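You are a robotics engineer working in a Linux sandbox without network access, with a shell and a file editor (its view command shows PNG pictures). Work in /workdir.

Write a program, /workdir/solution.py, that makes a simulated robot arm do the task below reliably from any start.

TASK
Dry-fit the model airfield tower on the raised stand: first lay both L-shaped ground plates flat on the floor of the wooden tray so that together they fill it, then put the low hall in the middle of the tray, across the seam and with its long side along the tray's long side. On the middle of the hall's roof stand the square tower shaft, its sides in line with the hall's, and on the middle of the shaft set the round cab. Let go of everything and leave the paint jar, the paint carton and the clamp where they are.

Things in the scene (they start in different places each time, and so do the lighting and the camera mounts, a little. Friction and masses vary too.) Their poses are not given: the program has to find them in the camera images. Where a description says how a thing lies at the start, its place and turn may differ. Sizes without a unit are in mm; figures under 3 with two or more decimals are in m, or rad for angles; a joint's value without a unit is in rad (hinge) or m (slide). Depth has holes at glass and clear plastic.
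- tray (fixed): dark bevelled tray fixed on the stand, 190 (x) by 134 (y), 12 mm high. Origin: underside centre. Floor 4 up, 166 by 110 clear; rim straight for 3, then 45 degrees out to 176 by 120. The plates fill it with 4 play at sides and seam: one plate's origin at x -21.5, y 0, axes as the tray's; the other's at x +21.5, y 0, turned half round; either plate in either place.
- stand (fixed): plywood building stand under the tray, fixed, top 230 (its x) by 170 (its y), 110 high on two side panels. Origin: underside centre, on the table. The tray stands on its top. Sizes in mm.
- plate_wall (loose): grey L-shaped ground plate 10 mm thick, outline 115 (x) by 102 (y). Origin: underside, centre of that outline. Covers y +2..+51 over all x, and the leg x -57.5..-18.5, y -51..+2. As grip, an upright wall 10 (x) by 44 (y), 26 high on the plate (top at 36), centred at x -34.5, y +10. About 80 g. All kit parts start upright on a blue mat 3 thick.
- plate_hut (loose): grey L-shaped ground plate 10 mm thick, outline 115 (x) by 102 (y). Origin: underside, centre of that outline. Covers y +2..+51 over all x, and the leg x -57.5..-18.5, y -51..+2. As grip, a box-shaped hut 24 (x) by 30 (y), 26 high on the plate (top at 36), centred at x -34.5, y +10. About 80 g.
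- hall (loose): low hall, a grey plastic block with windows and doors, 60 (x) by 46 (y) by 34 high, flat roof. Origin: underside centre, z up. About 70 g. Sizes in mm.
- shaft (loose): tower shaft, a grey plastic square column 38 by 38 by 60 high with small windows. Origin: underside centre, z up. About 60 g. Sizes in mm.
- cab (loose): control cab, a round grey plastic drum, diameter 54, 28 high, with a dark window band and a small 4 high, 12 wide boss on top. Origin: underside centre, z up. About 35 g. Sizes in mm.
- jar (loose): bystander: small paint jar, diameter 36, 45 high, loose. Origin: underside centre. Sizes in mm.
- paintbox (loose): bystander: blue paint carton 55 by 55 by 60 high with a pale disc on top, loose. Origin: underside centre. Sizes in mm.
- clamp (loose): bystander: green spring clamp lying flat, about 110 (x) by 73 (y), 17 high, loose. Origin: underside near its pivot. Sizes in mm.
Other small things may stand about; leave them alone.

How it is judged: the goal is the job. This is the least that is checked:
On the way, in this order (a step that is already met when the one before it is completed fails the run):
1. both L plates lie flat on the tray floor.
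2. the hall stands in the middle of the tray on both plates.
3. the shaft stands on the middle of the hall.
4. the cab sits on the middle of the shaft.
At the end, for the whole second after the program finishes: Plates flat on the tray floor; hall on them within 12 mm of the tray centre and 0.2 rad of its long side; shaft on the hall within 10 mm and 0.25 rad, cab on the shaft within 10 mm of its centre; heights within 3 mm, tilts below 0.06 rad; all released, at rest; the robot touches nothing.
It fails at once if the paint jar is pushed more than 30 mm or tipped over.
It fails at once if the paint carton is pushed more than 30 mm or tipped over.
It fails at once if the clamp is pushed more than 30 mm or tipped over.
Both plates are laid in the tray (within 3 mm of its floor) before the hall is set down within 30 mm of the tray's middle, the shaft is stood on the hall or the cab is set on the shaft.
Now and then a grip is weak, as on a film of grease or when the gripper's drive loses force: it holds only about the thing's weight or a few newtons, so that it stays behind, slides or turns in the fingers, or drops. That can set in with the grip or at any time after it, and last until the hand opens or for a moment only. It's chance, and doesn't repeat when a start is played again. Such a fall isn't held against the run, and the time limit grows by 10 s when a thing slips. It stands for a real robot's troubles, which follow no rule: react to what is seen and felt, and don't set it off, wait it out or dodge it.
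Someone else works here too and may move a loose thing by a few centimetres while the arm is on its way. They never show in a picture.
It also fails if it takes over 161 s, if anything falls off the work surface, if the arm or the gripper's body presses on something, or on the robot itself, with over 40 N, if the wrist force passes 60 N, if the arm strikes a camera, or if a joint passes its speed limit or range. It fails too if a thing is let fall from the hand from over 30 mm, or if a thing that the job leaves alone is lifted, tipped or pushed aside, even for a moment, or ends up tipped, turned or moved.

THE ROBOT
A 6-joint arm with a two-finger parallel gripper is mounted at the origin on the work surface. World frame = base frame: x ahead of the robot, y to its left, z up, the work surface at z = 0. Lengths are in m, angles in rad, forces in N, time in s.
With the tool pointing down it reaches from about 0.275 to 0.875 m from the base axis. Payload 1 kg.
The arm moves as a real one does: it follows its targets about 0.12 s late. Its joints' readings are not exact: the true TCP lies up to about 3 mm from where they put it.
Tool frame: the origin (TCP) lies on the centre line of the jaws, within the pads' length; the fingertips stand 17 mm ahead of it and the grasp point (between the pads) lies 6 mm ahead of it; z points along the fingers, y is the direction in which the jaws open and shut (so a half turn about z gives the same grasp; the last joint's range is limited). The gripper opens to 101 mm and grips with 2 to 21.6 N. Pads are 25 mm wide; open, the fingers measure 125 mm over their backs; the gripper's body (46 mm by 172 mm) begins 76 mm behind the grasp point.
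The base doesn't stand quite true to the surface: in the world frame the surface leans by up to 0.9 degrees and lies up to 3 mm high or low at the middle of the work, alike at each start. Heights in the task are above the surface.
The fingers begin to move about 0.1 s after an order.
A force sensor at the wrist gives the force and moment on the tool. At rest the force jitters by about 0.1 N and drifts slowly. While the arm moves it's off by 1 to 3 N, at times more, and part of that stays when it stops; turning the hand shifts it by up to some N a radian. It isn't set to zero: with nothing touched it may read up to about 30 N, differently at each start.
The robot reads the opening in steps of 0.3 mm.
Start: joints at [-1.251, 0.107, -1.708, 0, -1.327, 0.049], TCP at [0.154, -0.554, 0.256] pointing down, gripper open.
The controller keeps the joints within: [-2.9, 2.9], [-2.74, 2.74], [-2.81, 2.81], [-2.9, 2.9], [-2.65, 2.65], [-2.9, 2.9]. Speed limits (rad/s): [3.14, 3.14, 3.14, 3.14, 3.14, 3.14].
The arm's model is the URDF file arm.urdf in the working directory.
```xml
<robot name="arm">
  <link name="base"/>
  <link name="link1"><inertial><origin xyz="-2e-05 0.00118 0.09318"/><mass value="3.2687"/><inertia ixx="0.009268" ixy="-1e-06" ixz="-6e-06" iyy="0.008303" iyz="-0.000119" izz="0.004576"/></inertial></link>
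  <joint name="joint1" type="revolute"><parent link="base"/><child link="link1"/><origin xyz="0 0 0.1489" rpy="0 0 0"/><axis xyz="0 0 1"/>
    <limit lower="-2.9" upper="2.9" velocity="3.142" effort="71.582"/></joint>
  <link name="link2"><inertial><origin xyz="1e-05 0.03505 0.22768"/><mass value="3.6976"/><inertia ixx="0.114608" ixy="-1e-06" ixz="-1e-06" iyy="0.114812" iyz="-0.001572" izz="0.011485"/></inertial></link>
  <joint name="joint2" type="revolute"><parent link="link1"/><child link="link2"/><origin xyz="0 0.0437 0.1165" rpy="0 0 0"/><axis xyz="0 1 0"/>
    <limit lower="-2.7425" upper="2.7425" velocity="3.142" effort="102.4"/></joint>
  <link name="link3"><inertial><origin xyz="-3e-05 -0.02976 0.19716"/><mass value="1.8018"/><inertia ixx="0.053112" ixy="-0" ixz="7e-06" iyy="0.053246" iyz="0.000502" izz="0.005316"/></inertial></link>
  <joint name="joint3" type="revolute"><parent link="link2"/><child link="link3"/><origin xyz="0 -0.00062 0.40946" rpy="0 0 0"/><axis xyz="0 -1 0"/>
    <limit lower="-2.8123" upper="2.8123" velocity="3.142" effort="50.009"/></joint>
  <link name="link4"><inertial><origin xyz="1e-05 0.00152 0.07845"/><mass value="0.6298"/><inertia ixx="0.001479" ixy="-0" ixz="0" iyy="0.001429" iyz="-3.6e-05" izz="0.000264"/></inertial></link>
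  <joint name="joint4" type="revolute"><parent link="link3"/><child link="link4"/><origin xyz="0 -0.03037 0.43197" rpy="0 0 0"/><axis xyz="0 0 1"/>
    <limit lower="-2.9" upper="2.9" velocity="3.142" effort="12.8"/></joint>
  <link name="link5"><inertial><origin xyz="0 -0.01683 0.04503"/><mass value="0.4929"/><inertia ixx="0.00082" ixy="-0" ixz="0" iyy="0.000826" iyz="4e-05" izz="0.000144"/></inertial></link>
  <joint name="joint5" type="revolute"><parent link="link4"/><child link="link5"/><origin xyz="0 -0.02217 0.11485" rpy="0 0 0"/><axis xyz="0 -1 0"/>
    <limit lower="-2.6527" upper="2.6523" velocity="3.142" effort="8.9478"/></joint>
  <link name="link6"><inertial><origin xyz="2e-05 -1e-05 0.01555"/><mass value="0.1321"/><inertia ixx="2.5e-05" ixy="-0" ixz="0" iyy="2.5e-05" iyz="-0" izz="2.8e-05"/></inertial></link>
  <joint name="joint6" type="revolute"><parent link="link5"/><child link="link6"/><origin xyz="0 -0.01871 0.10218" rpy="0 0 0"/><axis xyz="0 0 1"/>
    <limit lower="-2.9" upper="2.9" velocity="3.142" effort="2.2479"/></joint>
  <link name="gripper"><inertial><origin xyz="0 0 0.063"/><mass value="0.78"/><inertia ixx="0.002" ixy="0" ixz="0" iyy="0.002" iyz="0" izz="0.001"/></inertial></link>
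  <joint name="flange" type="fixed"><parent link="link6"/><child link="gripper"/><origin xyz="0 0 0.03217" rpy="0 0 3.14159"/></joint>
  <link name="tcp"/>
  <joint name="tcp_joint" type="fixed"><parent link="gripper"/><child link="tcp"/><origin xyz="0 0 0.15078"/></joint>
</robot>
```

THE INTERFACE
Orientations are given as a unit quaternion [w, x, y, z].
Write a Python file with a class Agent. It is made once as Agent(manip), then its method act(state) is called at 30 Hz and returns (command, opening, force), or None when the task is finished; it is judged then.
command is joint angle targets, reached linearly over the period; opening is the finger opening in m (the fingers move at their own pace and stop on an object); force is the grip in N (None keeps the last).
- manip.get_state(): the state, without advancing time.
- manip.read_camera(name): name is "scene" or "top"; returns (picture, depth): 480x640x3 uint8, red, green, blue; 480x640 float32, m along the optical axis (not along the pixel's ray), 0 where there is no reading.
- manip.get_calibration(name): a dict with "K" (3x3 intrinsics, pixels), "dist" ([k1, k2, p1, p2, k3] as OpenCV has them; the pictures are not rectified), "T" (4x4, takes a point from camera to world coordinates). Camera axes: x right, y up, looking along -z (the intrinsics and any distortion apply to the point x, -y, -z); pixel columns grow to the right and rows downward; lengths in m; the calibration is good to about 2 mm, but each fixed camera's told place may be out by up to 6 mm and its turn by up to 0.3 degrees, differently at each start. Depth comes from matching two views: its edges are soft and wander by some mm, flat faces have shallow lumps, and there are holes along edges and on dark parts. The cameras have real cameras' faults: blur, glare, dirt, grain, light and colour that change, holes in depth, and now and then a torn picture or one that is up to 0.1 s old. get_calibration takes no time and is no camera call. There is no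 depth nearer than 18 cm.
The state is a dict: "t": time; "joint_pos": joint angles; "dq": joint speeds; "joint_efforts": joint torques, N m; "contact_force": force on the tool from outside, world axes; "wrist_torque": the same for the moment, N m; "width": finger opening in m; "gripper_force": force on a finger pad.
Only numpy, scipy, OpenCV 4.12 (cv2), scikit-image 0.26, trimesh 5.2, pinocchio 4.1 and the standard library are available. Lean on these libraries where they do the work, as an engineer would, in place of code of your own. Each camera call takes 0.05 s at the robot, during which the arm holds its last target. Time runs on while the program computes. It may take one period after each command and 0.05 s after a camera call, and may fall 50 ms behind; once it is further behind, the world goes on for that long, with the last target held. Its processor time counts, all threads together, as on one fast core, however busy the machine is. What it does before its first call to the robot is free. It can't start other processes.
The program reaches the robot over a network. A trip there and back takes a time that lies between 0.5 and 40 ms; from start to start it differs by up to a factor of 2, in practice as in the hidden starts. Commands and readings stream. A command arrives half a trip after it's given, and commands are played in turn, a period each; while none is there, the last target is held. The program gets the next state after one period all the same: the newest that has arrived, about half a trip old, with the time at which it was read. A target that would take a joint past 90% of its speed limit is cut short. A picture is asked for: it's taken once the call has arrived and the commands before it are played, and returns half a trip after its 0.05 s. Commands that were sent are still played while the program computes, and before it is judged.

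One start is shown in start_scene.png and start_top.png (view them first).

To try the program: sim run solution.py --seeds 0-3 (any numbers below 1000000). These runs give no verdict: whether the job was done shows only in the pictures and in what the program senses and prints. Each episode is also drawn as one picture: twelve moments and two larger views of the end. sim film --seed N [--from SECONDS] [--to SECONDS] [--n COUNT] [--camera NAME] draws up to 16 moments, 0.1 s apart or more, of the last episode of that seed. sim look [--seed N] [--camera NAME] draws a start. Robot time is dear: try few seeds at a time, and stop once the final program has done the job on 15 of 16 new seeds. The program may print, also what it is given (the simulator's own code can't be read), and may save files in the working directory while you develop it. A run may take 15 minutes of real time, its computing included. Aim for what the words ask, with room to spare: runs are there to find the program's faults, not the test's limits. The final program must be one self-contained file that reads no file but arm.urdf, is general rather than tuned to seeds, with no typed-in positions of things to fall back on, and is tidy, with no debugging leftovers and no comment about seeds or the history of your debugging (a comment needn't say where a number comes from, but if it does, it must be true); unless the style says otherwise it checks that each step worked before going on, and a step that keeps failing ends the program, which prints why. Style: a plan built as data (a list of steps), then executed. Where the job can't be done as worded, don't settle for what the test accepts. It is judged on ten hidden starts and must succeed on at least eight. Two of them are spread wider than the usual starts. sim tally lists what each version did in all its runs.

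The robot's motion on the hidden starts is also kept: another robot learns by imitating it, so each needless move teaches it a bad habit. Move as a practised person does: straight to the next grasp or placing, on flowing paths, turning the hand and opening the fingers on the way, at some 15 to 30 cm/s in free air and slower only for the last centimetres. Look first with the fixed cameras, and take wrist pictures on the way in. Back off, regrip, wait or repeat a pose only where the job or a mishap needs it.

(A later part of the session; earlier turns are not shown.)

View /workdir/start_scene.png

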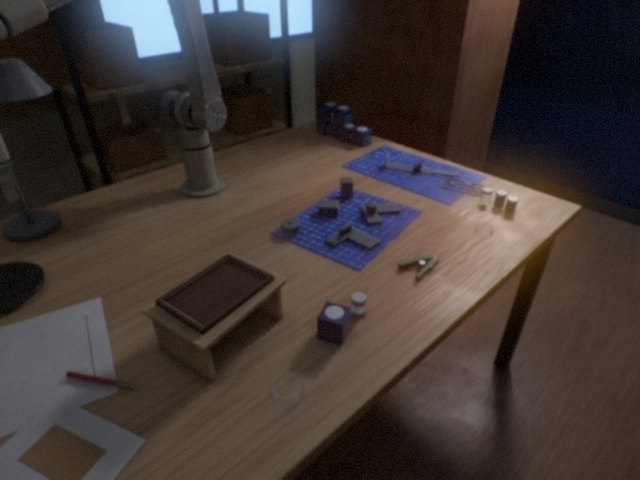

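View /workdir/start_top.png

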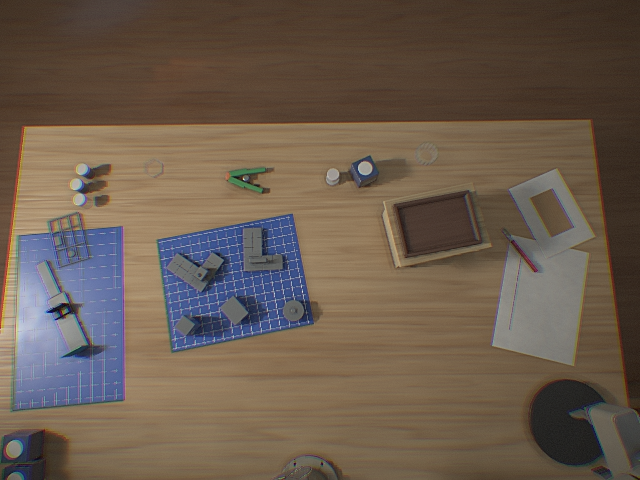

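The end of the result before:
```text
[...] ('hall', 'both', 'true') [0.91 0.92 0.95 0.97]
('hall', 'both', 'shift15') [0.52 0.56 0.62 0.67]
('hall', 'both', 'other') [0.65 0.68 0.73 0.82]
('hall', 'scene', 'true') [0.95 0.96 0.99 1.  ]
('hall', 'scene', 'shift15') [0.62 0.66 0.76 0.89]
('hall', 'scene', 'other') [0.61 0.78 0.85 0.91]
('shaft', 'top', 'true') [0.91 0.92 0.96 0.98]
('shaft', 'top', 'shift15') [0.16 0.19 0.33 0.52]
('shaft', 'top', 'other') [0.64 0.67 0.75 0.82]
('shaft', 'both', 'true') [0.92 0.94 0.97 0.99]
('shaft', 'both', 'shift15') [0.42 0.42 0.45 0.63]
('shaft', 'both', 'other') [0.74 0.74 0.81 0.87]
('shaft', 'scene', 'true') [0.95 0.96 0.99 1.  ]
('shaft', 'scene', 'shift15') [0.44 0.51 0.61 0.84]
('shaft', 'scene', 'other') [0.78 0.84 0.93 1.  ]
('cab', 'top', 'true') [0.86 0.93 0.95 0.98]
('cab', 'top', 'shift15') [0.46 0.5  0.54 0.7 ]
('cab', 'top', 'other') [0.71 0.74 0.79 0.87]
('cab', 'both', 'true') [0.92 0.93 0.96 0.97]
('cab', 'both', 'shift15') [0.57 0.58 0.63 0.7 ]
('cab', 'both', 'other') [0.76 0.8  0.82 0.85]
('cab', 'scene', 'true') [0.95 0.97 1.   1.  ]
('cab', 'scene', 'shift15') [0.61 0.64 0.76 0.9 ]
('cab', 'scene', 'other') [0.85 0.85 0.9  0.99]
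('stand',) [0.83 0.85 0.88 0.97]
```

```bash
cd /workdir; python - <<'E'
s=open('solution.py').read()
def rep(a,b):
    global s
    assert s.count(a)==1,a
    s=s.replace(a,b)
rep("self.score > 0.72","self.score > 0.78")
rep("(fit.score > 0.8 and self.gap(name, fit.pose, last) < 3 * MM)","(fit.good and self.gap(name, fit.pose, last) < 5 * MM)")
rep("""        if not (fit.good and fit.score > 0.85):
            found = self.search(views, name)
            fit = found if found and found.score > fit.score - 0.02 else fit
        if not fit.good:
            return False
""","""        fits = [fit] if fit.good and self.is_supported(name, fit.pose) else []
        if not fits or fit.score < 0.88:
            fits += self.search(views, name)
        if not fits:
            return False
        fit = max(fits, key=lambda fit: fit.score)
""")
a=s.index("            under = model_heights([(PARTS");b=s.index("    def head_first")
s=s[:a]+'''            if fit.good and self.is_supported(name, fit.pose):
                if name not in PLATES and tilt_of(fit.pose) > 1.1:
                    fit.pose = self.head_first(name, fit.pose)
                fits.append(fit)
                if fit.score > 0.92:
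                    break
        return fits

    def is_supported(self, name, T):
        """Whether a part at a pose neither floats above the terrain nor is sunk into it."""
        under = self.terrain(name)[model_heights([(PARTS[name].solids, T)]) > 0]
        lowest = apply(T, corners_of(PARTS[name].solids))[:, 2].min()
        return under.size > 0 and under.min() - 7 * MM < lowest < under.max() + 10 * MM

'''+s[b:]
rep("""            self.poses.update(stand=stand, tray=fit_edges(top, "tray", tray, 2.5 * MM, 0.025, dark=True)[0])
""","""            sharp = fit_edges(top, "tray", tray, 2.5 * MM, 0.025, dark=True)[0]
            sharp[:2, 3] = 0.6 * sharp[:2, 3] + 0.4 * tray[:2, 3]
            self.poses.update(stand=stand, tray=sharp)
""")
rep("""        by_edges, by_depth = information / (1.6 * MM) ** 2, np.eye(2) / (2.5 * MM) ** 2
""","""        by_edges = information @ np.linalg.inv((1.6 * MM) ** 2 * np.eye(2) + (0.8 * MM) ** 2 * information)
        by_depth = np.eye(2) / (2 * MM) ** 2
""")
open('solution.py','w').write(s)
E
cat > go.sh <<'E'
#!/bin/bash
cat solution.py dev_tail.py > dev.py
[ -n "$2" ] && sed -i "s/^FAULTS = {}/FAULTS = $2/" dev.py
sim run dev.py --seeds $1 > out.txt; cat out.txt >> all.txt; cat out.txt
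python - <<'P'
import re,os,glob
for blk in re.split(r'(?m)^(?=seed \d+:)',open('out.txt').read()):
    s=re.match(r'seed (\d+):',blk);n=re.search(r'ID (\d+)',blk)
    if s and n:
        for f in glob.glob(f'data/R{s[1]}_*')+glob.glob(f'data/R{s[1]}.pkl'):os.remove(f)
        for f in glob.glob(f'data/r{n[1]}*'): os.rename(f,f.replace('r'+n[1],'R'+s[1]))
P
E
chmod +x go.sh; rm data/x*; OMP_NUM_THREADS=1 python t5.py | cut -c1-60 | grep -v '^ '; ./go.sh 0,1,6
```

```text
0 [-0.6  3.2] [0.75 0.01 0.04] True [0.93, 0.95, 0.95, 0.92,
1 [-3.1  3.8] [0.69 0.01 0.03] True [0.91, 0.86, 0.94, 0.95,
2 [2.3 0.9] [0.64 0.01 0.04] True [0.95, 0.9, 0.88, 0.97, 0.
3 [1.4 0.1] [0.62 0.01 0.04] True [0.92, 0.88, 0.92, 0.98, 0
4 [-0.1  0.9] [0.62 0.01 0.04] True [0.86, 0.93, 0.96, 0.96,
5 [-0.4  0.9] [0.54 0.01 0.03] True [0.93, 0.92, 0.88, 0.95,
6 [-1.4  3.4] [0.58 0.01 0.04] True [0.94, 0.94, 0.87, 0.89,
7 [-3.4  0.1] [0.61 0.01 0.04] True [0.94, 0.9, 0.91, 0.94, 
8 [-1.6 -0.4] [0.6  0.01 0.04] True [0.94, 0.93, 0.96, 0.96,
9 [3.8 1.7] [0.63 0.01 0.04] True [0.89, 0.91, 0.96, 0.98, 0
10 [-0.4 -1.5] [0.64 0.01 0.04] True [0.95, 0.94, 0.94, 0.94
11 [0.7 2.6] [0.62 0.01 0.04] True [0.94, 0.94, 0.91, 0.93, 
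12 [-0.6 -0.8] [0.69 0.01 0.04] True [0.92, 0.88, 0.97, 0.91
13 [1.8 0.7] [0.68 0.01 0.04] True [0.93, 0.91, 0.93, 0.87, 
14 [-0.6  4.4] [0.68 0.01 0.04] True [0.91, 0.94, 0.92, 0.73
15 [1.3 1.7] [0.65 0.01 0.05] True [0.89, 0.86, 0.94, 0.93, 
seed 0: ran (41.68 s, 0.51 s of it while the program computed)
  peaks (forces smoothed over 0.04 s; joint_speed as a share of its limit): {'wrist_N': 2.78, 'joint_speed': 0.27}
  printed:
      survey offset [-0.9, 3.2] cpu 0.76 tray [636.6, 174.1]
      3.15 upd plate_wall MOVED ok=True d=[0.9, -0.8, -1.4] yaw -0.035 tilt 0.000 cpu 0.05
      3.15 upd hall MOVED ok=True d=[3.7, -0.3, 1.0] yaw 0.113 tilt 0.000 cpu 0.16
      7.78 aim plate_wall corr [-5.4, 3.4] offset [2.8, 2.0]
      9.0 carry plate_wall -> None dz -1.9 f [-0.5, -0.2, 3.1] slipped False turn 2.08 w 10 op 38 lean 0.00
      11.87 upd plate_wall dist ok=True d=[0.5, 0.3, -0.3] yaw -0.002 tilt 0.000 cpu 0.03
      15.88 aim plate_hut corr [-1.4, 2.2] offset [3.3, 1.4]
      17.0 carry plate_hut -> None dz -1.2 f [-0.1, -0.2, 3.1] slipped False turn 0.61 w 24 op 52 lean 0.00
      20.1 upd plate_hut dist ok=True d=[-0.6, -1.6, -1.4] yaw -0.006 tilt 0.000 cpu 0.03
      20.1 upd hall MOVED ok=True d=[-2.8, -2.3, -2.3] yaw -0.112 tilt 0.000 cpu 0.02
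      25.25 carry hall -> None dz -1.6 f [-0.2, 0.2, 3.0] slipped False turn -0.76 w 46 op 74 lean 0.00
      27.55 upd hall dist ok=True d=[2.6, 3.8, 1.4] yaw 0.003 tilt 0.000 cpu 0.01
      27.55 upd shaft MOVED ok=True d=[0.5, 2.9, -3.2] yaw 0.021 tilt 0.000 cpu 0.02
      31.83 carry shaft -> None dz -4.3 f [0.1, 0.2, -0.0] slipped False turn 0.73 w 38 op 66 lean 0.00
      34.7 upd shaft dist ok=True d=[3.8, 1.9, 1.2] yaw -0.030 tilt 0.000 cpu 0.01
      39.25 carry cab -> None dz -3.2 f [0.1, 0.3, 0.9] slipped False turn 0.07 w 54 op 82 lean 0.00
      40.22 upd cab dist ok=True d=[1.5, -3.4, -2.2] yaw 0.069 tilt 0.000 cpu 0.02
    The tower stands.
    ID 359860
seed 1: ran (44.46 s, 0.32 s of it while the program computed)
  peaks (forces smoothed over 0.04 s; joint_speed as a share of its limit): {'wrist_N': 4.77, 'joint_speed': 0.44}
  printed:
      survey offset [-2.7, 3.8] cpu 0.82 tray [643.8, -274.4]
      9.41 aim plate_wall corr [-2.8, -0.1] offset [-1.4, 4.2]
      10.38 carry plate_wall -> None dz 0.8 f [-0.5, 0.3, 4.0] slipped False turn 1.99 w 10 op 38 lean 0.00
      12.88 upd plate_wall dist ok=True d=[1.5, 0.5, 0.2] yaw 0.006 tilt 0.000 cpu 0.03
      17.32 aim plate_hut corr [1.7, 0.9] offset [-1.3, 3.5]
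      18.29 carry plate_hut -> None dz 0.6 f [-0.5, -0.3, 3.2] slipped False turn 0.63 w 24 op 52 lean 0.00
      21.02 upd plate_hut dist ok=True d=[-0.9, 1.0, 0.5] yaw 0.004 tilt 0.000 cpu 0.03
      25.33 carry hall -> None dz 0.3 f [-0.8, 0.6, 4.1] slipped False turn 0.34 w 46 op 74 lean -0.00
      28.87 upd hall dist ok=True d=[-0.0, -0.6, 0.3] yaw 0.006 tilt 0.000 cpu 0.02
      34.14 carry shaft -> None dz 0.3 f [-0.6, 0.3, 4.0] slipped False turn 0.02 w 38 op 66 lean -0.00
      37.31 upd shaft dist ok=True d=[1.7, -0.2, -0.6] yaw -0.003 tilt 0.000 cpu 0.01
      42.08 carry cab -> None dz 0.7 f [-0.5, 0.5, 4.1] slipped False turn 0.04 w 54 op 82 lean -0.00
      43.05 upd cab dist ok=True d=[1.2, 4.5, -0.8] yaw -0.021 tilt 0.000 cpu 0.03
    The tower stands.
    ID 342483
seed 6: ran (42.46 s, 0.38 s of it while the program computed)
  peaks (forces smoothed over 0.04 s; joint_speed as a share of its limit): {'wrist_N': 4.06, 'joint_speed': 0.26}
  printed:
      survey offset [-1.9, 3.1] cpu 0.79 tray [593.8, 297.7]
      3.23 upd cab MOVED ok=True d=[0.6, -0.3, -1.9] yaw 0.097 tilt 0.000 cpu 0.03
      7.78 aim plate_hut corr [1.1, -1.0] offset [-2.6, 3.3]
      8.82 carry plate_hut -> None dz -0.8 f [-0.7, 0.1, 3.7] slipped False turn 1.20 w 24 op 52 lean 0.00
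      11.65 upd plate_hut dist ok=True d=[-1.0, 0.4, 0.2] yaw 0.006 tilt 0.000 cpu 0.04
      15.75 aim plate_wall corr [-0.2, -1.4] offset [-2.9, 3.8]
      16.76 carry plate_wall -> None dz -0.5 f [-0.5, -0.2, 3.6] slipped False turn 1.36 w 10 op 38 lean 0.00
      19.56 upd plate_wall dist ok=True d=[0.8, -1.2, -0.8] yaw 0.001 tilt 0.000 cpu 0.03
      24.37 carry hall -> None dz -0.7 f [0.0, 0.3, 4.2] slipped False turn 1.11 w 46 op 74 lean -0.00
      26.93 upd hall dist ok=True d=[-0.6, -1.7, 0.7] yaw -0.011 tilt 0.000 cpu 0.02
      26.93 upd shaft MOVED ok=True d=[-0.3, 3.7, 0.9] yaw -0.116 tilt 0.000 cpu 0.01
      31.21 carry shaft -> None dz -0.2 f [-0.7, -0.1, 4.1] slipped False turn 0.57 w 38 op 66 lean -0.00
      34.77 upd shaft dist ok=True d=[1.9, -1.9, -2.5] yaw 0.092 tilt 0.000 cpu 0.02
      40.08 carry cab -> None dz -1.1 f [-0.4, -0.1, 3.8] slipped False turn -0.02 w 54 op 82 lean -0.00
      41.05 upd cab dist ok=True d=[0.2, -1.3, 2.3] yaw -0.036 tilt 0.000 cpu 0.02
    The tower stands.
    ID 379562
seed 0 drawn, picture: /workdir/pics/film_21_0.png
seed 1 drawn, picture: /workdir/pics/film_21_1.png
seed 6 drawn, picture: /workdir/pics/film_21_6.png
3 run
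```

View /workdir/pics/film_21_0.png

```bash
cd /workdir; cat > plot.py <<'E'
from off import *
import sys
cal,Ts,log,P,cl=pickle.load(open(f'data/R{sys.argv[1]}.pkl','rb'))
A=Arm();X=[]
for st,c,pl in log:
    A.sense(st);X.append([st['t'],*A.measured()[:3,3],st['width'],st['contact_force'][2],st['gripper_force']])
X=np.array(X);v=np.r_[0,np.linalg.norm(np.diff(X[:,1:4],axis=0),axis=1)/np.maximum(np.diff(X[:,0]),.02)]
a,b=(float(x) for x in sys.argv[2:4]) if len(sys.argv)>2 else (0,X[-1,0])
im=np.full((900,1800,3),255,np.uint8)
def pl(y,y0,k,col):cv2.polylines(im,[np.int32(np.c_[(X[:,0]-a)/(b-a)*1800,y0-y*k])],False,col,1,cv2.LINE_AA)
for t in range(int(a),int(b)+1):
    x=int((t-a)/(b-a)*1800);cv2.line(im,(x,0),(x,900),(230,)*3);cv2.putText(im,str(t),(x,895),0,.35,(0,0,0))
for y in(0,100,200,300):cv2.line(im,(0,350-y),(1800,350-y),(200,)*3)
pl(v,350,1000,(0,0,255));pl(X[:,3],350,1000,(255,0,0));pl(X[:,4],480,1000,(0,128,0));pl(X[:,6],480,4,(0,0,0));pl(X[:,5]-X[0,5],580,10,(128,0,128))
cv2.polylines(im,[np.int32(np.c_[900-X[:,2]*1000,880-X[:,3]*1000])],False,(0,0,0),1,cv2.LINE_AA)
cv2.imwrite('a.png',im)
E
python plot.py 0
```

View /workdir/a.png

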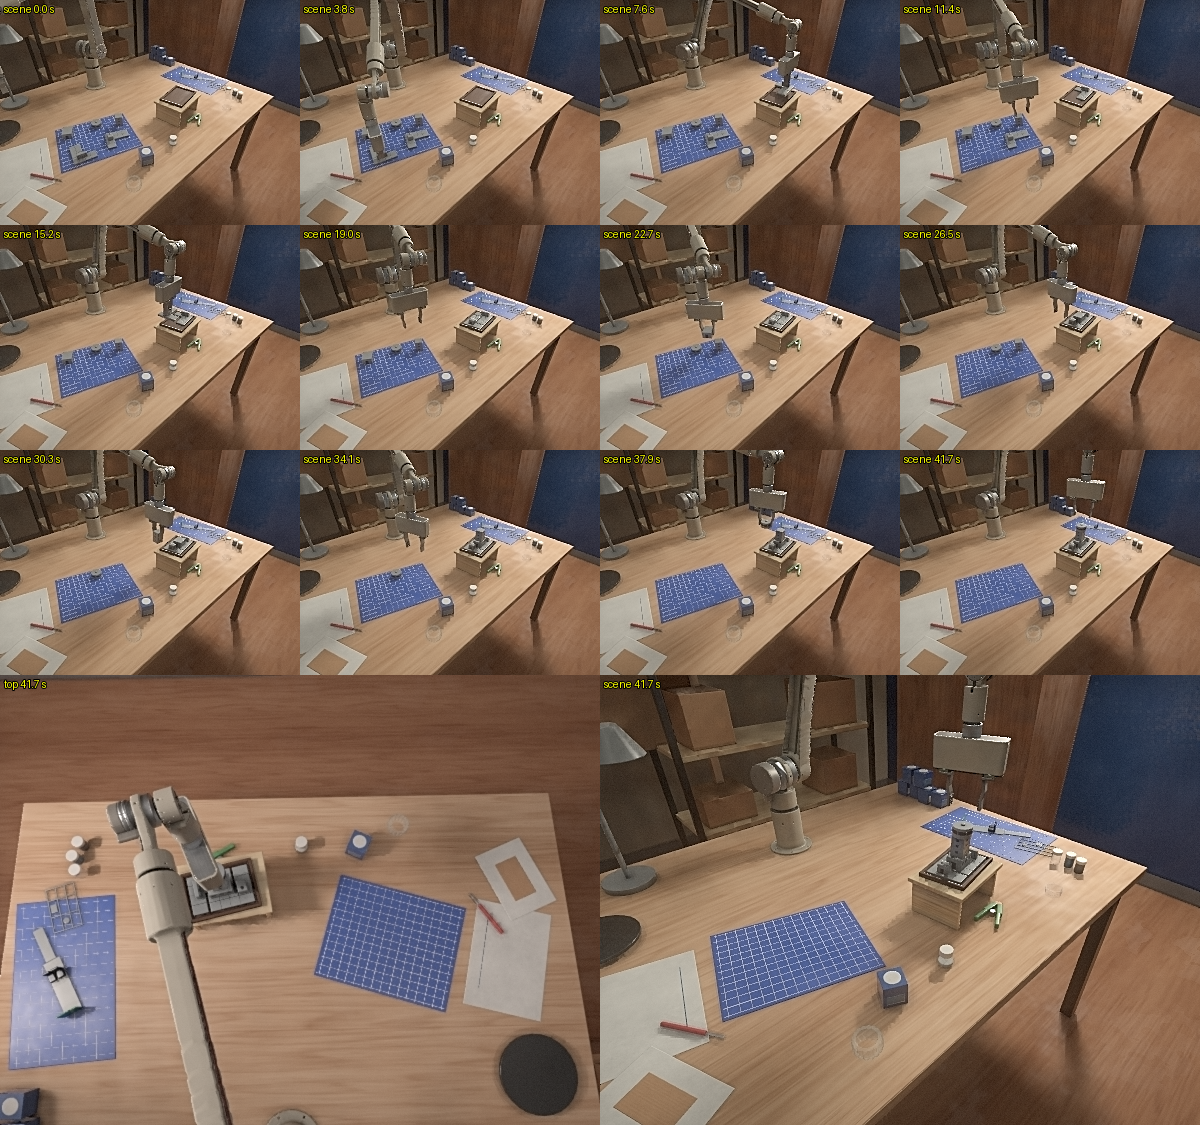

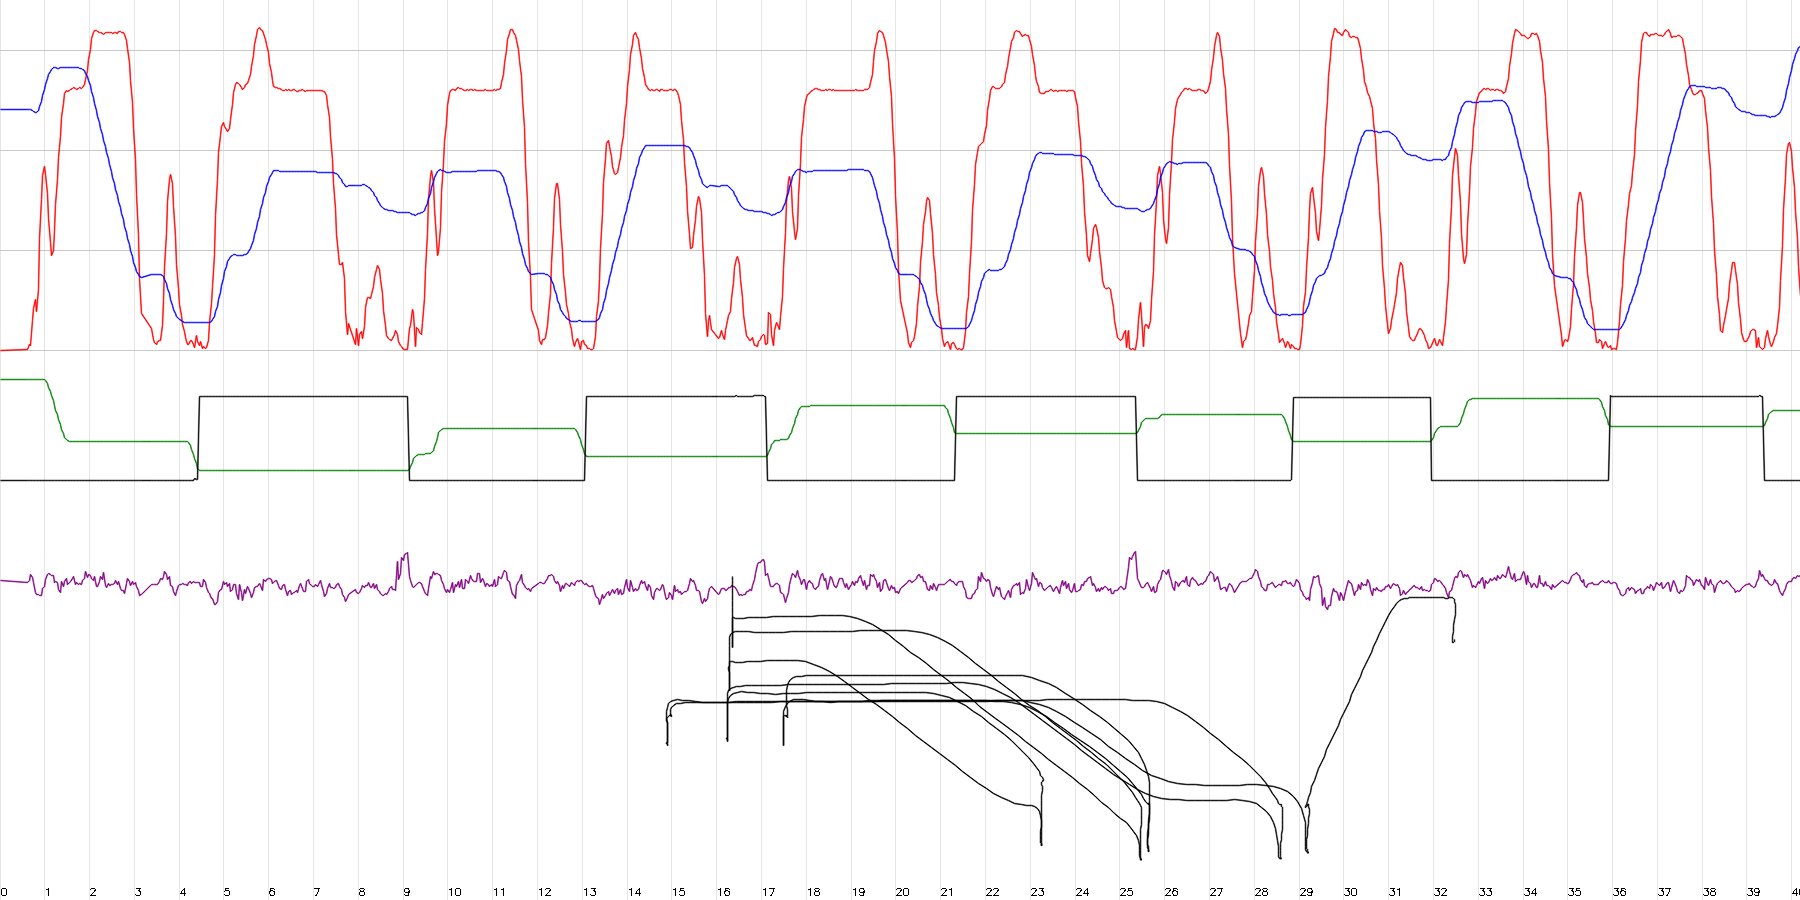

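```bash
cd /workdir; python - <<'E'
s=open('solution.py').read()
def rep(a,b):
    global s
    assert s.count(a)==1,a
    s=s.replace(a,b)
def between(a,b,new):
    global s
    i=s.index(a);j=s.index(b,i);s=s[:i]+new+s[j:]
# things
between("def plate(handle","def block(",'''def plate(handle, widths):
    """An L plate, gripped by its handle; `widths` are those across the plate's x and, if it fits, y."""
    solids = [box(-57.5, 57.5, 2, 51, 0, 10), box(-57.5, -18.5, -51, 2, 0, 10), handle]
    outline = Prism([(-57.5, -51), (-18.5, -51), (-18.5, 2), (57.5, 2), (57.5, 51), (-57.5, 51)], 0, 10)
    grips = tuple(Grip(pose(-34.5 * MM, 10 * MM, 25.5 * MM, (i + side) * np.pi / 2), width * MM, 8.0 * i)
                  for i, width in enumerate(widths) for side in (-1, 1))
    return Thing(solids, outline, 2 * np.pi, grips)


''')
rep("@dataclass(frozen=True)\nclass Thing:",'''@dataclass(frozen=True)
class Grip:
    hand: np.ndarray        # the hand's pose on the part
    width: float
    penalty: float          # in radians of wrist turn that it is worth to avoid it


@dataclass(frozen=True)
class Thing:''')
rep("    grips: tuple = ()       # (hand pose on the thing, width between the pads)","    grips: tuple = ()")
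rep("""        grips.append((pose(z=grip_height * MM, yaw=yaw), 2 * offset))
""","""        penalty = 300 * (offset - body.offsets[:-2].min())
        grips.append(Grip(pose(z=grip_height * MM, yaw=yaw), 2 * offset, penalty))
""")
rep("grips.append((pose(z=body.top / 2, yaw=yaw, pitch=lean) @ pose(z=8 * MM), 2 * offset))","grips.append(Grip(pose(z=body.top / 2, yaw=yaw, pitch=lean) @ pose(z=8 * MM), 2 * offset, penalty))")
rep("10, 36), 10),","10, 36), [10]),");rep("10, 36), 24),","10, 36), [24, 30]),")
rep("SHIFT, SHIFT_AND_HEIGHT, FREE =","GOOD_SCORE, FAIR_SCORE = 0.78, 0.62\nSHIFT, SHIFT_AND_HEIGHT, FREE =")
rep("self.score > 0.78","self.score > GOOD_SCORE")
# survey
rep("def survey(self, manip):","def survey(self, manip, robot):")
rep("self.look(shots=(3, 1))","self.look(robot, shots=(3, 1))")
rep("def look(self, robot=(), shots","def look(self, robot, shots")
rep("def __init__(self, camera, frames, robot=()):","def __init__(self, camera, frames, robot):")
rep("""        self.clutter = cv2""","""        known |= (cv2.dilate(model_heights(robot), disc(15)) > 0) & (heights > 0.08)
        self.clutter = cv2""")
rep("for T in candidates(name)) if f.good]","for T in candidates(name)) if f.score > FAIR_SCORE]")
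rep("if a[0].good and b[1].good]","if min(a[0].score, b[1].score) > FAIR_SCORE]")
between("    def update(self","    def search(self, views",'''    def update(self, views, name, disturbed):
        """Follows a part from its last pose, or searches for it. Returns whether its pose is known."""
        last, scenery = self.poses[name], self.bodies(name)
        if not disturbed:
            fit = fit_depth(views, name, last, scenery, rounds=2)
            centre = corners_of(PARTS[name].solids).mean(0)
            shift = np.linalg.norm(apply(fit.pose, centre) - apply(last, centre))
            turn = np.linalg.norm(pin.log3(fit.pose[:3, :3] @ last[:3, :3].T))
            if not fit.visible or (fit.score > FAIR_SCORE and shift < 6 * MM and turn < 0.2):
                return True
        fit = fit_depth(views, name, last, scenery, FREE if name in PLATES else SHIFT_AND_HEIGHT)
        fits = [fit] if fit.good and self.is_supported(name, fit.pose) else []
        if not fits or fit.score < 0.88:
            fits += self.search(views, name)
        if fits:
            self.poses[name] = self.settle(views[0], name, max(fits, key=lambda fit: fit.score).pose)
        return bool(fits)

    def settle(self, top, name, T):
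        """A fitted pose made level and put on its support, if it is that to within the depth's noise."""
        most_tilt, most_gap = (0.04, 2.5 * MM) if name in PLATES else (0.12, 5 * MM)
        if tilt_of(T) > most_tilt:
            return T
        centre = corners_of(PARTS[name].solids).mean(0)
        T = pose(*apply(T, centre), yaw_of(T)) @ pose(*-centre)
        support = max(np.percentile(self.ground_under(name, T), 65), MAT)
        if abs(T[2, 3] - support) < most_gap:
            T[2, 3] = support
        return self.sharpen(top, name, T)

''')
between("    def is_supported","    def head_first",'''    def ground_under(self, name, T):
        footprint = model_heights([(PARTS[name].solids, T)]) > 0
        return self.terrain(name)[footprint] if footprint.any() else np.zeros(1)

    def is_supported(self, name, T):
        """Whether a part at a pose neither floats above the terrain nor is sunk into it."""
        ground = self.ground_under(name, T)
        lowest = apply(T, corners_of(PARTS[name].solids))[:, 2].min()
        return ground.min() - 7 * MM < lowest < ground.max() + 10 * MM

''')
between("\n    @staticmethod\n    def gap","\n\n# ---------------------------------------------------------------- moving","")
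# motion
rep("JOINT_MARGIN = 0.1","JOINT_MARGIN = 0.05")
rep("JOINT_MARGIN / 3","JOINT_MARGIN / 2")
rep("needed.max() + 5 * MM","needed.max() + 10 * MM");rep(".max() + 5 * MM, start[2], top)",".max() + 10 * MM, start[2], top)")
between("            if np.linalg.norm(self.state[\"contact_force\"] - self.resting_force()) > BUMP","            if event:\n                rate",'''            bumped = np.linalg.norm(self.state["contact_force"] - self.resting_force()) > BUMP_FORCE
            event = event or watch(t) or ("bump" if bumped else None)
''')
between("    def descend(","    def ease_off",'''    def descend(self, strokes, fast, slow, watch=lambda t: None):
        """Like `follow`, but stops with "touch" on an upward force: a firm one from the start of
        the stroke `fast`, and a light one once the stroke `slow` has taken over."""
        rest = self.resting_force()[2]

        def guard(t):
            nonlocal rest
            if t < slow.start + 0.2:
                rest = self.resting_force()[2]
            limit = TOUCH_FORCE if t > slow.start + slow.ramp else FIRM_FORCE
            return "touch" if t > fast.start and self.state["contact_force"][2] - rest > limit else watch(t)

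        return (yield from self.follow(strokes, guard))

''')
rep("BUMP_FORCE = 15.0","TOUCH_FORCE, FIRM_FORCE, BUMP_FORCE = 3.5, 7.0, 15.0")
i=s.index("@dataclass(frozen=True)\nclass Grasp:")
s=s[:i]+'''@dataclass(frozen=True)
class Grasp:
    grip: Grip
    opening: float
    pick: np.ndarray        # hand places
    put: np.ndarray
    cost: float


def build_plan(effort):
    """The steps of the job, with the plates in the order and places for which `effort` is least."""
    seats = [pose(-21.5 * MM, 0, TRAY_FLOOR), pose(21.5 * MM, 0, TRAY_FLOOR, np.pi)]
    layouts = [[Step(name, "tray", seat, 6 * MM, 0.08) for name, seat in zip(names, order)]
               for names in permutations(PLATES) for order in permutations(seats)]
    return min(layouts, key=effort) + [
        Step("hall", "tray", pose(z=TRAY_FLOOR + 10 * MM), 8 * MM, 0.14),
        Step("shaft", "hall", pose(z=34 * MM), 7 * MM, 0.2),
        Step("cab", "shaft", pose(z=60 * MM), 7 * MM, np.pi),
    ]


class Agent:
    TRIES = 6
    HOVER = 25 * MM         # above a part before picking it, and above its seat before setting it down
    OVERRUN = 4.5 * MM      # how far below its seat a part is taken in search of contact

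    def __init__(self, manip):
        self.manip, self.world, self.arm = manip, World(), Arm()
        self.offset_spread = (2.5 * MM) ** 2 * np.eye(2)
        self.disturbed = set()      # parts that may have moved since they were last seen
        self.setbacks = Counter()
        self.commands = self.run()

    def act(self, state):
        self.arm.sense(state)
        try:
            return next(self.commands, None)
        except Failure as failure:
            print(f"Stopped: {failure}.")
            return None

    def run(self):
        self.arm.start()
        self.arm.shift_frame(self.world.survey(self.manip, self.arm.bodies()))
        self.home = self.arm.place
        self.plan = build_plan(self.effort)
        yield from self.execute(self.plan)
        print("The tower stands.")

    def execute(self, plan):
        """Works through the steps, going back to one that the next look shows to have failed."""
        done, trouble = 0, None
        while True:
            # After a mishap the look is taken from where the hand is.
            if not trouble:
                yield from self.approach(plan[done]) if done < len(plan) else self.withdraw()
            yield from self.inspect(plan[max(done - 1, 0):done + 1], plan[done + 1:])
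            trouble = None
            if done and not self.is_met(plan[done - 1]):
                done -= 1
                self.note(plan[done], "it does not sit where it should")
            elif done == len(plan):
                return
            elif self.is_met(plan[done]):
                done += 1
            elif np.linalg.norm(self.world.poses[plan[done].part][:2, 3] - self.arm.place[:2]) < 0.1:
                trouble = yield from self.transfer(plan[done])
                if trouble:
                    self.note(plan[done], trouble)
                else:
                    done += 1

    def note(self, step, trouble):
        self.setbacks[step.part] += 1
        print(f"{step.part}: {trouble}")
        if self.setbacks[step.part] >= self.TRIES:
            raise Failure(f"{self.TRIES} tries with the {step.part} have failed, the last because {trouble}")

    # Goals and checks

    def effort(self, steps):
        """The turning and travel that it takes to lay the plates as the steps say."""
        poses = self.world.poses
        grasps = [self.best_grasp(step.part, poses[step.base] @ step.seat) for step in steps]
        if not all(grasps):
            return np.inf
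        first, second = grasps
        way = [self.arm.place, first.pick, first.put, second.pick, second.put]
        moves = np.diff(way, axis=0)
        return (5 * np.linalg.norm(moves[:, :2], axis=1).sum() + abs(moves[:, 3]).sum()
                + first.grip.penalty + second.grip.penalty)

    def goal(self, step):
        poses = self.world.poses
        base = poses[step.base]
        if step.part not in PLATES:
            return pose(*base[:3, 3], yaw_of(base)) @ step.seat
        # The rim is bevelled and the seam is not, so the seam gets the larger share of the play.
        outward = np.array([-1, 1])
        other = next(s for s in self.plan if s.part in PLATES and s is not step)
        taken = self.error(other)[:2, 3] * outward if self.is_met(other) else 0
        return base @ step.seat @ pose(*outward * np.clip((3 * MM - taken) / 2, 0, 3.5 * MM))

    def error(self, step):
        return np.linalg.inv(self.world.poses[step.base] @ step.seat) @ self.world.poses[step.part]

    def is_met(self, step):
        error = self.error(step)
        return (np.linalg.norm(error[:2, 3]) < step.near and abs(error[2, 3]) < 3 * MM and tilt_of(error) < 0.04
                and abs(wrap(yaw_of(error), PARTS[step.part].period)) < step.aligned)

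    def inspect(self, needed, later):
        """Brings the steps' parts up to date, taking the arm out of view if a needed one can't be found."""
        names = sorted((step.part for step in needed + later), key=lambda name: name not in self.disturbed)
        for attempt in range(3):
            if attempt == 2:
                yield from self.travel(self.home, self.arm.opening)
            views = self.world.look(self.arm.bodies(), shots=(1 + attempt,) * 2)
            missing = {name for name in names if not self.world.update(views, name, name in self.disturbed)}
            self.disturbed = self.disturbed.difference(names) | missing
            names = [step.part for step in needed if step.part in missing]
            if not names:
                return
        raise Failure(f"the {names[0]} can't be found in a pose in which it can be gripped")

    # Choosing a grasp

    def choose_grasp(self, step):
        grasp = self.best_grasp(step.part, self.goal(step))
        if not grasp:
            raise Failure(f"there is no way to grip the {step.part} where it lies")
        return grasp

    def best_grasp(self, name, goal):
        """The grasp that fits between the neighbours, here and at the goal, with the least turning."""
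        part, here, terrain = PARTS[name], self.world.poses[name], self.world.terrain(name)
        goals = [goal @ pose(yaw=yaw) for yaw in np.arange(0, 2 * np.pi - 0.01, part.period)]
        options = []
        for grip in part.grips:
            slant = tilt_of(here @ grip.hand)
            if slant > 1.0 or (tilt_of(grip.hand) > 0.1 and tilt_of(here) < 0.6):
                continue
            pick = self.place_for(here @ grip.hand)
            for put in (self.place_for(T @ grip.hand) for T in goals):
                cost = (abs(pick[3] - self.arm.place[3]) + 1.2 * abs(put[3] - pick[3])
                        + 20 * abs(pick[5]) + 2 * slant + grip.penalty)
                options += [Grasp(grip, grip.width + 2 * room * MM, pick, put, cost + dearer)
                            for room, dearer in ((14, 0), (9, 2), (5, 6))]
        for grasp in sorted(options, key=lambda grasp: grasp.cost)[:200]:
            if (self.fits(grasp.pick, grasp.opening, terrain) and self.fits(grasp.put, grasp.grip.width, terrain)
                    and self.arm.can_pass([grasp.pick, grasp.put])):
                return grasp
        return None

    @staticmethod
    def place_for(T):
        """The place for a hand pose, with the yaw that keeps the last joint nearest to its middle."""
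        place = coordinates(T)
        bearing = np.arctan2(place[1], place[0])
        place[3] = bearing + wrap(place[3] - bearing)
        return place

    @staticmethod
    def fits(place, opening, terrain):
        """Whether the fingers and the body of the hand at a place are clear of the terrain."""
        x, y = np.mgrid[-1:1:7j, 0:1:4j].reshape(2, -1)
        points = [np.c_[14 * MM * x, side * (opening / 2 + 16 * MM * y), np.full(x.size, z)]
                  for side in (-1, 1) for z in (-TIP, 30 * MM)]
        x, y = np.mgrid[-1:1:5j, -1:1:15j].reshape(2, -1)
        points.append(np.c_[26 * MM * x, 90 * MM * y, np.full(x.size, 72 * MM)])
        points = apply(pose(*place), np.vstack(points))
        return (height_at(terrain, points[:, :2]) < points[:, 2] + 1 * MM).all()

    # Moves

    def path(self, goal, opening, carried=None, grip=None):
        hand = [(fingers(max(opening, self.arm.state["width"])), np.eye(4)), (HAND_BODY[:1], np.eye(4))]
        if not carried:
            return arch(self.arm.place, goal, self.world.terrain(), hand, 12 * MM)
        load = (PARTS[carried].solids, np.linalg.inv(grip.hand))
        return arch(self.arm.place, goal, self.world.terrain(carried), hand + [load], 20 * MM)

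    def travel(self, goal, opening):
        """Moves the empty hand, setting the fingers once it is clear of what it has let go of."""
        arm = self.arm
        for _ in range(2):
            path = self.path(goal, opening)

            def set_fingers(t):
                if t > path.across.start:
                    arm.opening = opening

            if not (yield from arm.follow(path, set_fingers)):
                return
            yield from arm.ease_off()
            yield from self.withdraw()
        raise Failure("something unseen is in the hand's way")

    def approach(self, step):
        grasp = self.choose_grasp(step)
        hover = grasp.pick.copy()
        hover[2] = height_at(cv2.dilate(self.world.terrain(), np.ones((31, 31))), hover[:2]) + self.HOVER + TIP
        yield from self.travel(hover, grasp.opening)

    def withdraw(self):
        yield from self.arm.follow([vertical(0.07, RISE_SPEED)])

    def transfer(self, step):
        """Picks a part and sets it on its seat. Returns what went wrong, if anything did."""
        arm, grasp = self.arm, self.choose_grasp(step)
        arm.opening = grasp.opening
        self.disturbed.add(step.part)
        path = self.path(grasp.pick + upward(10 * MM), grasp.opening)
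        last = vertical(-10 * MM, NEAR_SPEED, 0.3).following(path.down)
        if (yield from arm.descend([*path, last], path.down, last)):
            yield from self.back_off(grasp)
            return "the fingers met something on the way down"
        while True:
            if not (yield from self.close(grasp)):
                yield from self.back_off(grasp)
                return "the fingers did not close on it"
            event = yield from self.carry(step, grasp)
            if event == "bump":
                self.note(step, "it met something on the way")
                yield from arm.ease_off()
                yield from self.withdraw()
                event = yield from self.carry(step, grasp)
            if event == "weak":
                self.note(step, "the grip is weak")
                event = yield from self.put_back(grasp)
                if not event:
                    continue
            if event == "lost":
                yield from self.after_loss(step, grasp)
                return "it slipped out of the fingers"
            if event:
                raise Failure(f"something unseen is in the way of the {step.part}")
            yield from self.release(grasp)
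            self.world.poses[step.part] = self.goal(step)
            return None

    def close(self, grasp):
        """Closes the fingers; returns whether they stopped at the part's width."""
        arm, width = self.arm, grasp.grip.width
        arm.opening = 0.0
        yield from arm.hold(1.2, lambda: self.has_lost(grasp) or (
            arm.state["gripper_force"] > 2 and arm.state["width"] < width + 1.5 * MM))
        return abs(arm.state["width"] - width) < 3 * MM

    def has_lost(self, grasp):
        width = grasp.grip.width
        if self.arm.state["width"] > width - min(width / 2, 10 * MM):
            self.last_held = self.arm.measured() @ np.linalg.inv(grasp.grip.hand)
            return False
        return True

    def release(self, grasp):
        arm, width = self.arm, grasp.grip.width
        arm.opening = min(width + 16 * MM, grasp.opening)
        yield from arm.ease_off()
        yield from arm.hold(0.8, lambda: arm.state["width"] > width + 7 * MM)

    def carry(self, step, grasp):
        """Lifts the part, takes it over and lowers it until it touches. Returns an event that cut this short."""
        arm = self.arm
        self.slipped = False

        def watch(t):
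            if self.has_lost(grasp):
                return "lost"
            if arm.state["gripper_force"] < 0.75 * GRIP_FORCE and t > 0.1:
                self.slipped = True
                if np.linalg.norm(arm.place[:3] - grasp.pick[:3]) < 0.04:
                    return "weak"
            return None

        seat = grasp.put
        path = self.path(seat + upward(self.HOVER), grasp.grip.width, step.part, grasp.grip)
        strokes, before = list(path), path.down
        if step.part in PLATES:
            event = yield from arm.follow(path, watch)
            if event:
                return event
            yield from arm.hold(0.17)
            if self.has_lost(grasp):
                return "lost"
            seat = self.aim_plate(step, grasp)
            before = Stroke((seat - arm.place) * [1, 1, 0, 0, 0, 0], NEAR_SPEED, 0.25)
            strokes = [before]
        near = vertical(3 * MM - self.HOVER, NEAR_SPEED, 0.3).following(before)
        creep = vertical(-3 * MM - self.OVERRUN, TOUCH_SPEED, 0.2).following(near)
        event = yield from arm.descend([*strokes, near, creep], near, creep, watch)
        if event == "touch" and arm.measured()[2, 3] > seat[2] + 12 * MM:
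            # Either the part has slid down in the fingers or the reading was false: feel again, slowly.
            yield from arm.ease_off()
            yield from arm.hold(0.4)
            creep = vertical(seat[2] - self.OVERRUN - arm.place[2], TOUCH_SPEED, 0.1)
            event = yield from arm.descend([creep], creep, creep, watch)
        return None if event == "touch" else event

    def aim_plate(self, step, grasp):
        """Sees how the held plate lies over the tray; returns the hand place that seats it."""
        arm, world, name = self.arm, self.world, step.part
        hand = arm.measured()
        expected = hand @ np.linalg.inv(grasp.grip.hand)
        views, scenery = world.look(arm.bodies()), world.bodies(name)
        fit = fit_depth(views, name, expected, scenery, SHIFT_AND_HEIGHT)
        if fit.score < 0.85:
            sagged = fit_depth(views, name, expected @ pose(z=-10 * MM), scenery, FREE, 10)
            fit = sagged if sagged.score > fit.score + 0.04 else fit
        if not fit.visible or fit.score < FAIR_SCORE:
            return grasp.put
        shift = fit.pose[:3, 3] - expected[:3, 3]
        slid = shift[2] < -2.5 * MM or tilt_of(fit.pose) > 0.05
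        rough = fit.pose if slid else pose(*shift[:2]) @ expected
        sharp, information = fit_edges(views[0], name, rough, 4 * MM, 0, scenery)
        by_edges = information @ np.linalg.inv((1.6 * MM) ** 2 * np.eye(2) + (0.8 * MM) ** 2 * information)
        by_depth = np.eye(2) / (2 * MM) ** 2
        noise = np.linalg.inv(by_edges + by_depth)
        seen = noise @ (by_edges @ (sharp - expected)[:2, 3] + by_depth @ shift[:2])

        # A Kalman update of the camera's offset. The pads centre the plate between them, so an
        # offset shows in full, less the share by which it has shifted the grasp along the pads.
        H = np.eye(2) - np.outer(hand[:2, 0], pose(*grasp.pick)[:2, 0])
        spread = H @ self.offset_spread @ H.T + ((6 if slid or self.slipped else 2) * MM) ** 2 * np.eye(2)
        inverse = np.linalg.inv(spread + noise)
        gain = self.offset_spread @ H.T @ inverse
        self.offset_spread = (np.eye(2) - gain @ H) @ self.offset_spread
        arm.shift_frame(gain @ seen)

        plate_xy = expected[:2, 3] + spread @ inverse @ seen
        return np.r_[arm.measured()[:2, 3] + self.goal(step)[:2, 3] - plate_xy, grasp.put[2:]]

    # Mishaps

    def put_back(self, grasp):
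        """Lowers a weakly held part to where it was picked and lets go. Returns "lost" if it fell first."""
        arm = self.arm
        back = Stroke(grasp.pick - arm.place, NEAR_SPEED, 0.2)
        if (yield from arm.descend([back], back, back, lambda t: "lost" if self.has_lost(grasp) else None)) == "lost":
            return "lost"
        yield from arm.hold(0.1)
        yield from self.release(grasp)
        yield from arm.follow([Stroke(grasp.pick - arm.place, NEAR_SPEED, 0.2)])
        return None

    def back_off(self, grasp):
        arm = self.arm
        arm.opening = max(grasp.opening, min(arm.state["width"] + 10 * MM, 0.1))
        yield from arm.ease_off()
        yield from arm.hold(0.8, lambda: arm.state["width"] > arm.opening - 3 * MM)
        yield from self.withdraw()

    def after_loss(self, step, grasp):
        """Gets the hand clear of a part that has slipped out of it, and guesses where that has landed."""
        T = self.last_held
        ground = max(height_at(self.world.terrain(step.part), T[:2, 3]), MAT)
        self.world.poses[step.part] = pose(*T[:2, 3], ground, yaw_of(T))
        clear = ground + PARTS[step.part].solids[-1].top + self.HOVER + TIP
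        self.arm.opening = grasp.opening
        yield from self.arm.follow([vertical(max(clear - self.arm.place[2], 0), RISE_SPEED)])
        yield from self.arm.hold(0.3)
'''
rep("def seen_heights(views):",'''def height_at(heights, xy):
    return heights[tuple(np.clip(cells_of(xy), 0, np.array(GRID) - 1).T)]


def seen_heights(views):''')
rep('''def vertical(dz, speed, ramp=0.35):
    return Stroke([0, 0, dz, 0, 0, 0], speed, ramp)
''','''Arch = namedtuple("Arch", "lift rise across down")


def upward(dz):
    return np.array([0, 0, dz, 0, 0, 0])


def vertical(dz, speed, ramp=0.35):
    return Stroke(upward(dz), speed, ramp)
''')
rep("return [lift, rise, across, down]","return Arch(lift, rise, across, down)")
rep("Counter, deque","Counter, deque, namedtuple")
rep("Strokes (lift, rise, across, down) that keep","The strokes of a path that keeps")
rep("        upward = np.eye(3)[abs(T[2, :2]).argmax()]","        vertical_axis = T[:3, abs(T[2, :2]).argmax()]")
rep("np.pi * T[:3, :3] @ upward]","np.pi * vertical_axis]")
open('solution.py','w').write(s)
s=open('dev_tail.py').read()
rep("def sur(m):","def sur(m,rb):");rep("sur0(m)","sur0(m,rb)");rep("g.width*1e3","g.grip.width*1e3")
open('dev_tail.py','w').write(s)
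E
./go.sh 16-19
```

```text
seed 16: ran (39.13 s, 0.48 s of it while the program computed)
  peaks (forces smoothed over 0.04 s; joint_speed as a share of its limit): {'wrist_N': 5.6, 'joint_speed': 0.47}
  printed:
      survey offset [-3.7, -0.3] cpu 0.82 tray [455.8, -264.7]
      8.53 aim plate_hut corr [1.6, 1.2] offset [-4.5, -0.3]
      9.35 carry plate_hut -> None dz 0.6 f [-0.1, 0.1, 3.3] slipped False turn -0.82 w 24 op 52 lean 0.00
      11.52 upd plate_hut dist ok=True d=[2.1, 0.7, 0.0] yaw 0.001 tilt 0.000 cpu 0.02
      15.5 aim plate_wall corr [1.1, 2.0] offset [-4.8, -1.2]
      16.45 carry plate_wall -> None dz 0.4 f [-0.6, 0.7, 5.0] slipped False turn 1.45 w 10 op 38 lean 0.00
      18.68 upd plate_wall dist ok=True d=[-2.5, -0.4, 0.0] yaw -0.001 tilt 0.000 cpu 0.03
      22.53 carry hall -> None dz 0.3 f [-0.7, 0.5, 4.2] slipped False turn -0.89 w 46 op 74 lean 0.00
      25.0 upd hall dist ok=True d=[0.3, 1.9, -0.0] yaw -0.007 tilt 0.000 cpu 0.01
      29.08 carry shaft -> None dz 0.4 f [-0.8, 0.6, 4.1] slipped False turn -0.12 w 38 op 66 lean 0.00
      32.12 upd shaft dist ok=True d=[1.9, 2.5, -0.0] yaw -0.005 tilt 0.000 cpu 0.02
      36.7 carry cab -> None dz 0.5 f [-0.9, 0.6, 4.7] slipped False turn -0.07 w 54 op 82 lean 0.00
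      37.67 upd cab dist ok=True d=[0.7, 0.2, 0.0] yaw -0.173 tilt 0.000 cpu 0.02
    The tower stands.
    ID 353406
seed 17: ran (40.34 s, 0.33 s of it while the program computed)
  peaks (forces smoothed over 0.04 s; joint_speed as a share of its limit): {'wrist_N': 5.08, 'joint_speed': 0.23}
  printed:
      survey offset [-1.5, 2.4] cpu 0.78 tray [561.9, 274.7]
      7.25 aim plate_wall corr [-0.7, -0.8] offset [-1.5, 2.9]
      8.29 carry plate_wall -> None dz -0.5 f [-1.2, -0.4, 4.8] slipped False turn 1.75 w 10 op 38 lean 0.00
      10.66 upd plate_wall dist ok=True d=[0.3, -0.9, 0.0] yaw 0.004 tilt 0.000 cpu 0.03
      15.07 aim plate_hut corr [-1.0, 0.0] offset [-1.4, 3.1]
      16.11 carry plate_hut -> None dz -0.4 f [-0.8, -0.3, 4.4] slipped False turn 0.85 w 24 op 52 lean 0.00
      19.44 upd plate_hut dist ok=True d=[-0.8, 1.0, 0.0] yaw -0.001 tilt 0.000 cpu 0.04
      24.35 carry hall -> None dz -0.6 f [-0.0, 0.0, 4.5] slipped False turn 1.34 w 46 op 74 lean -0.00
      27.08 upd hall dist ok=True d=[-1.2, 0.5, -0.0] yaw -0.004 tilt 0.000 cpu 0.01
      31.49 carry shaft -> None dz -0.5 f [-0.7, -0.2, 4.0] slipped False turn 0.59 w 38 op 66 lean -0.00
      33.92 upd shaft dist ok=True d=[-0.1, -0.0, -0.0] yaw -0.047 tilt 0.000 cpu 0.02
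      37.97 carry cab -> None dz -0.5 f [-0.8, -0.5, 4.0] slipped False turn 0.12 w 54 op 82 lean -0.00
      38.93 upd cab dist ok=True d=[1.0, -0.9, 0.0] yaw -0.165 tilt 0.000 cpu 0.03
    The tower stands.
    ID 380434
seed 18: ran (39.97 s, 0.36 s of it while the program computed)
  peaks (forces smoothed over 0.04 s; joint_speed as a share of its limit): {'wrist_N': 11.62, 'joint_speed': 0.57}
  printed:
      survey offset [-1.9, 0.8] cpu 0.88 tray [577.7, -182.5]
      7.78 aim plate_hut corr [0.0, 2.4] offset [-1.3, -0.4]
      8.76 carry plate_hut -> None dz 0.5 f [-0.8, 0.6, 4.9] slipped False turn 1.63 w 24 op 52 lean 0.00
      11.69 upd plate_hut dist ok=True d=[-1.8, -2.1, 0.0] yaw -0.004 tilt 0.000 cpu 0.04
      15.7 aim plate_wall corr [2.2, 1.5] offset [-1.0, -1.1]
      16.67 carry plate_wall -> None dz 0.6 f [-1.3, 0.1, 4.6] slipped False turn 0.44 w 10 op 38 lean 0.00
      19.23 upd plate_wall dist ok=True d=[1.4, 2.0, 0.0] yaw -0.003 tilt 0.000 cpu 0.04
      23.71 carry hall -> None dz 0.4 f [-0.9, 0.6, 4.8] slipped False turn -0.85 w 46 op 74 lean 0.00
      25.57 upd hall dist ok=True d=[0.2, 4.1, -0.0] yaw 0.001 tilt 0.000 cpu 0.02
      25.57 upd cab MOVED ok=True d=[-4.8, 8.5, 0.0] yaw -0.008 tilt 0.000 cpu 0.02
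      27.15 force fell shaft after 0.30
      27.32 carry shaft -> weak dz -124.9 f [0.4, -0.3, 0.4] slipped True turn 0.06 w 38 op 66 lean 0.00
    shaft: the grip is weak
      31.25 carry shaft -> None dz 0.4 f [-0.8, 0.4, 3.9] slipped False turn 0.06 w 38 op 66 lean 0.00
      33.62 upd shaft dist ok=True d=[2.2, 3.8, -0.0] yaw 0.058 tilt 0.000 cpu 0.02
      33.62 upd cab MOVED ok=True d=[4.8, -6.6, 0.0] yaw -0.042 tilt 0.000 cpu 0.03
      37.59 carry cab -> None dz 0.3 f [-0.9, 0.6, 4.0] slipped False turn -0.17 w 54 op 82 lean 0.00
      38.56 upd cab dist ok=True d=[1.2, 1.7, 0.0] yaw 0.104 tilt 0.000 cpu 0.03
    The tower stands.
    ID 363157
seed 19: ran (43.13 s, 0.6 s of it while the program computed)
  peaks (forces smoothed over 0.04 s; joint_speed as a share of its limit): {'wrist_N': 11.01, 'joint_speed': 0.54}
  printed:
      survey offset [2.8, 1.1] cpu 1.35 tray [637.9, -241.0]
      8.17 aim plate_hut corr [-2.9, -1.1] offset [3.9, 2.1]
      9.18 carry plate_hut -> None dz 0.5 f [-0.9, 0.5, 4.5] slipped False turn 1.74 w 24 op 52 lean 0.00
      11.72 upd plate_hut dist ok=True d=[-0.5, 3.3, 0.0] yaw 0.004 tilt 0.000 cpu 0.04
      13.13 force fell plate_wall after 0.20
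      13.3 carry plate_wall -> weak dz -100.2 f [-0.8, 0.1, -0.6] slipped True turn 1.78 w 10 op 38 lean 0.00
    plate_wall: the grip is weak
    plate_wall: it slipped out of the fingers
      14.47 upd plate_wall dist ok=True d=[-19.1, -2.0, -0.2] yaw 0.035 tilt 0.057 cpu 0.06
      19.22 aim plate_wall corr [-2.4, -0.9] offset [4.6, 2.7]
      20.33 carry plate_wall -> None dz -1.3 f [-0.3, 0.3, 3.9] slipped False turn 1.75 w 10 op 38 lean 0.00
      22.67 upd plate_wall dist ok=True d=[-0.6, -2.9, 0.0] yaw 0.001 tilt 0.000 cpu 0.04
      26.62 carry hall -> None dz 0.3 f [-0.8, 0.5, 4.2] slipped False turn 1.28 w 46 op 74 lean -0.00
      29.55 upd hall dist ok=True d=[1.1, 1.8, -0.0] yaw 0.012 tilt 0.000 cpu 0.02
      34.13 carry shaft -> None dz 0.5 f [-0.5, 0.3, 3.7] slipped False turn -0.16 w 38 op 66 lean -0.00
      36.63 upd shaft dist ok=True d=[1.4, 1.3, -0.0] yaw 0.017 tilt 0.000 cpu 0.01
      40.75 carry cab -> None dz 0.2 f [-0.8, 0.8, 3.9] slipped False turn 0.13 w 54 op 82 lean -0.00
      41.72 upd cab dist ok=True d=[1.9, -2.8, 0.0] yaw 0.124 tilt 0.000 cpu 0.03
    The tower stands.
    ID 376049
seed 16 drawn, picture: /workdir/pics/film_25_16.png
seed 17 drawn, picture: /workdir/pics/film_25_17.png
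seed 18 drawn, picture: /workdir/pics/film_25_18.png
seed 19 drawn, picture: /workdir/pics/film_25_19.png
4 run
```

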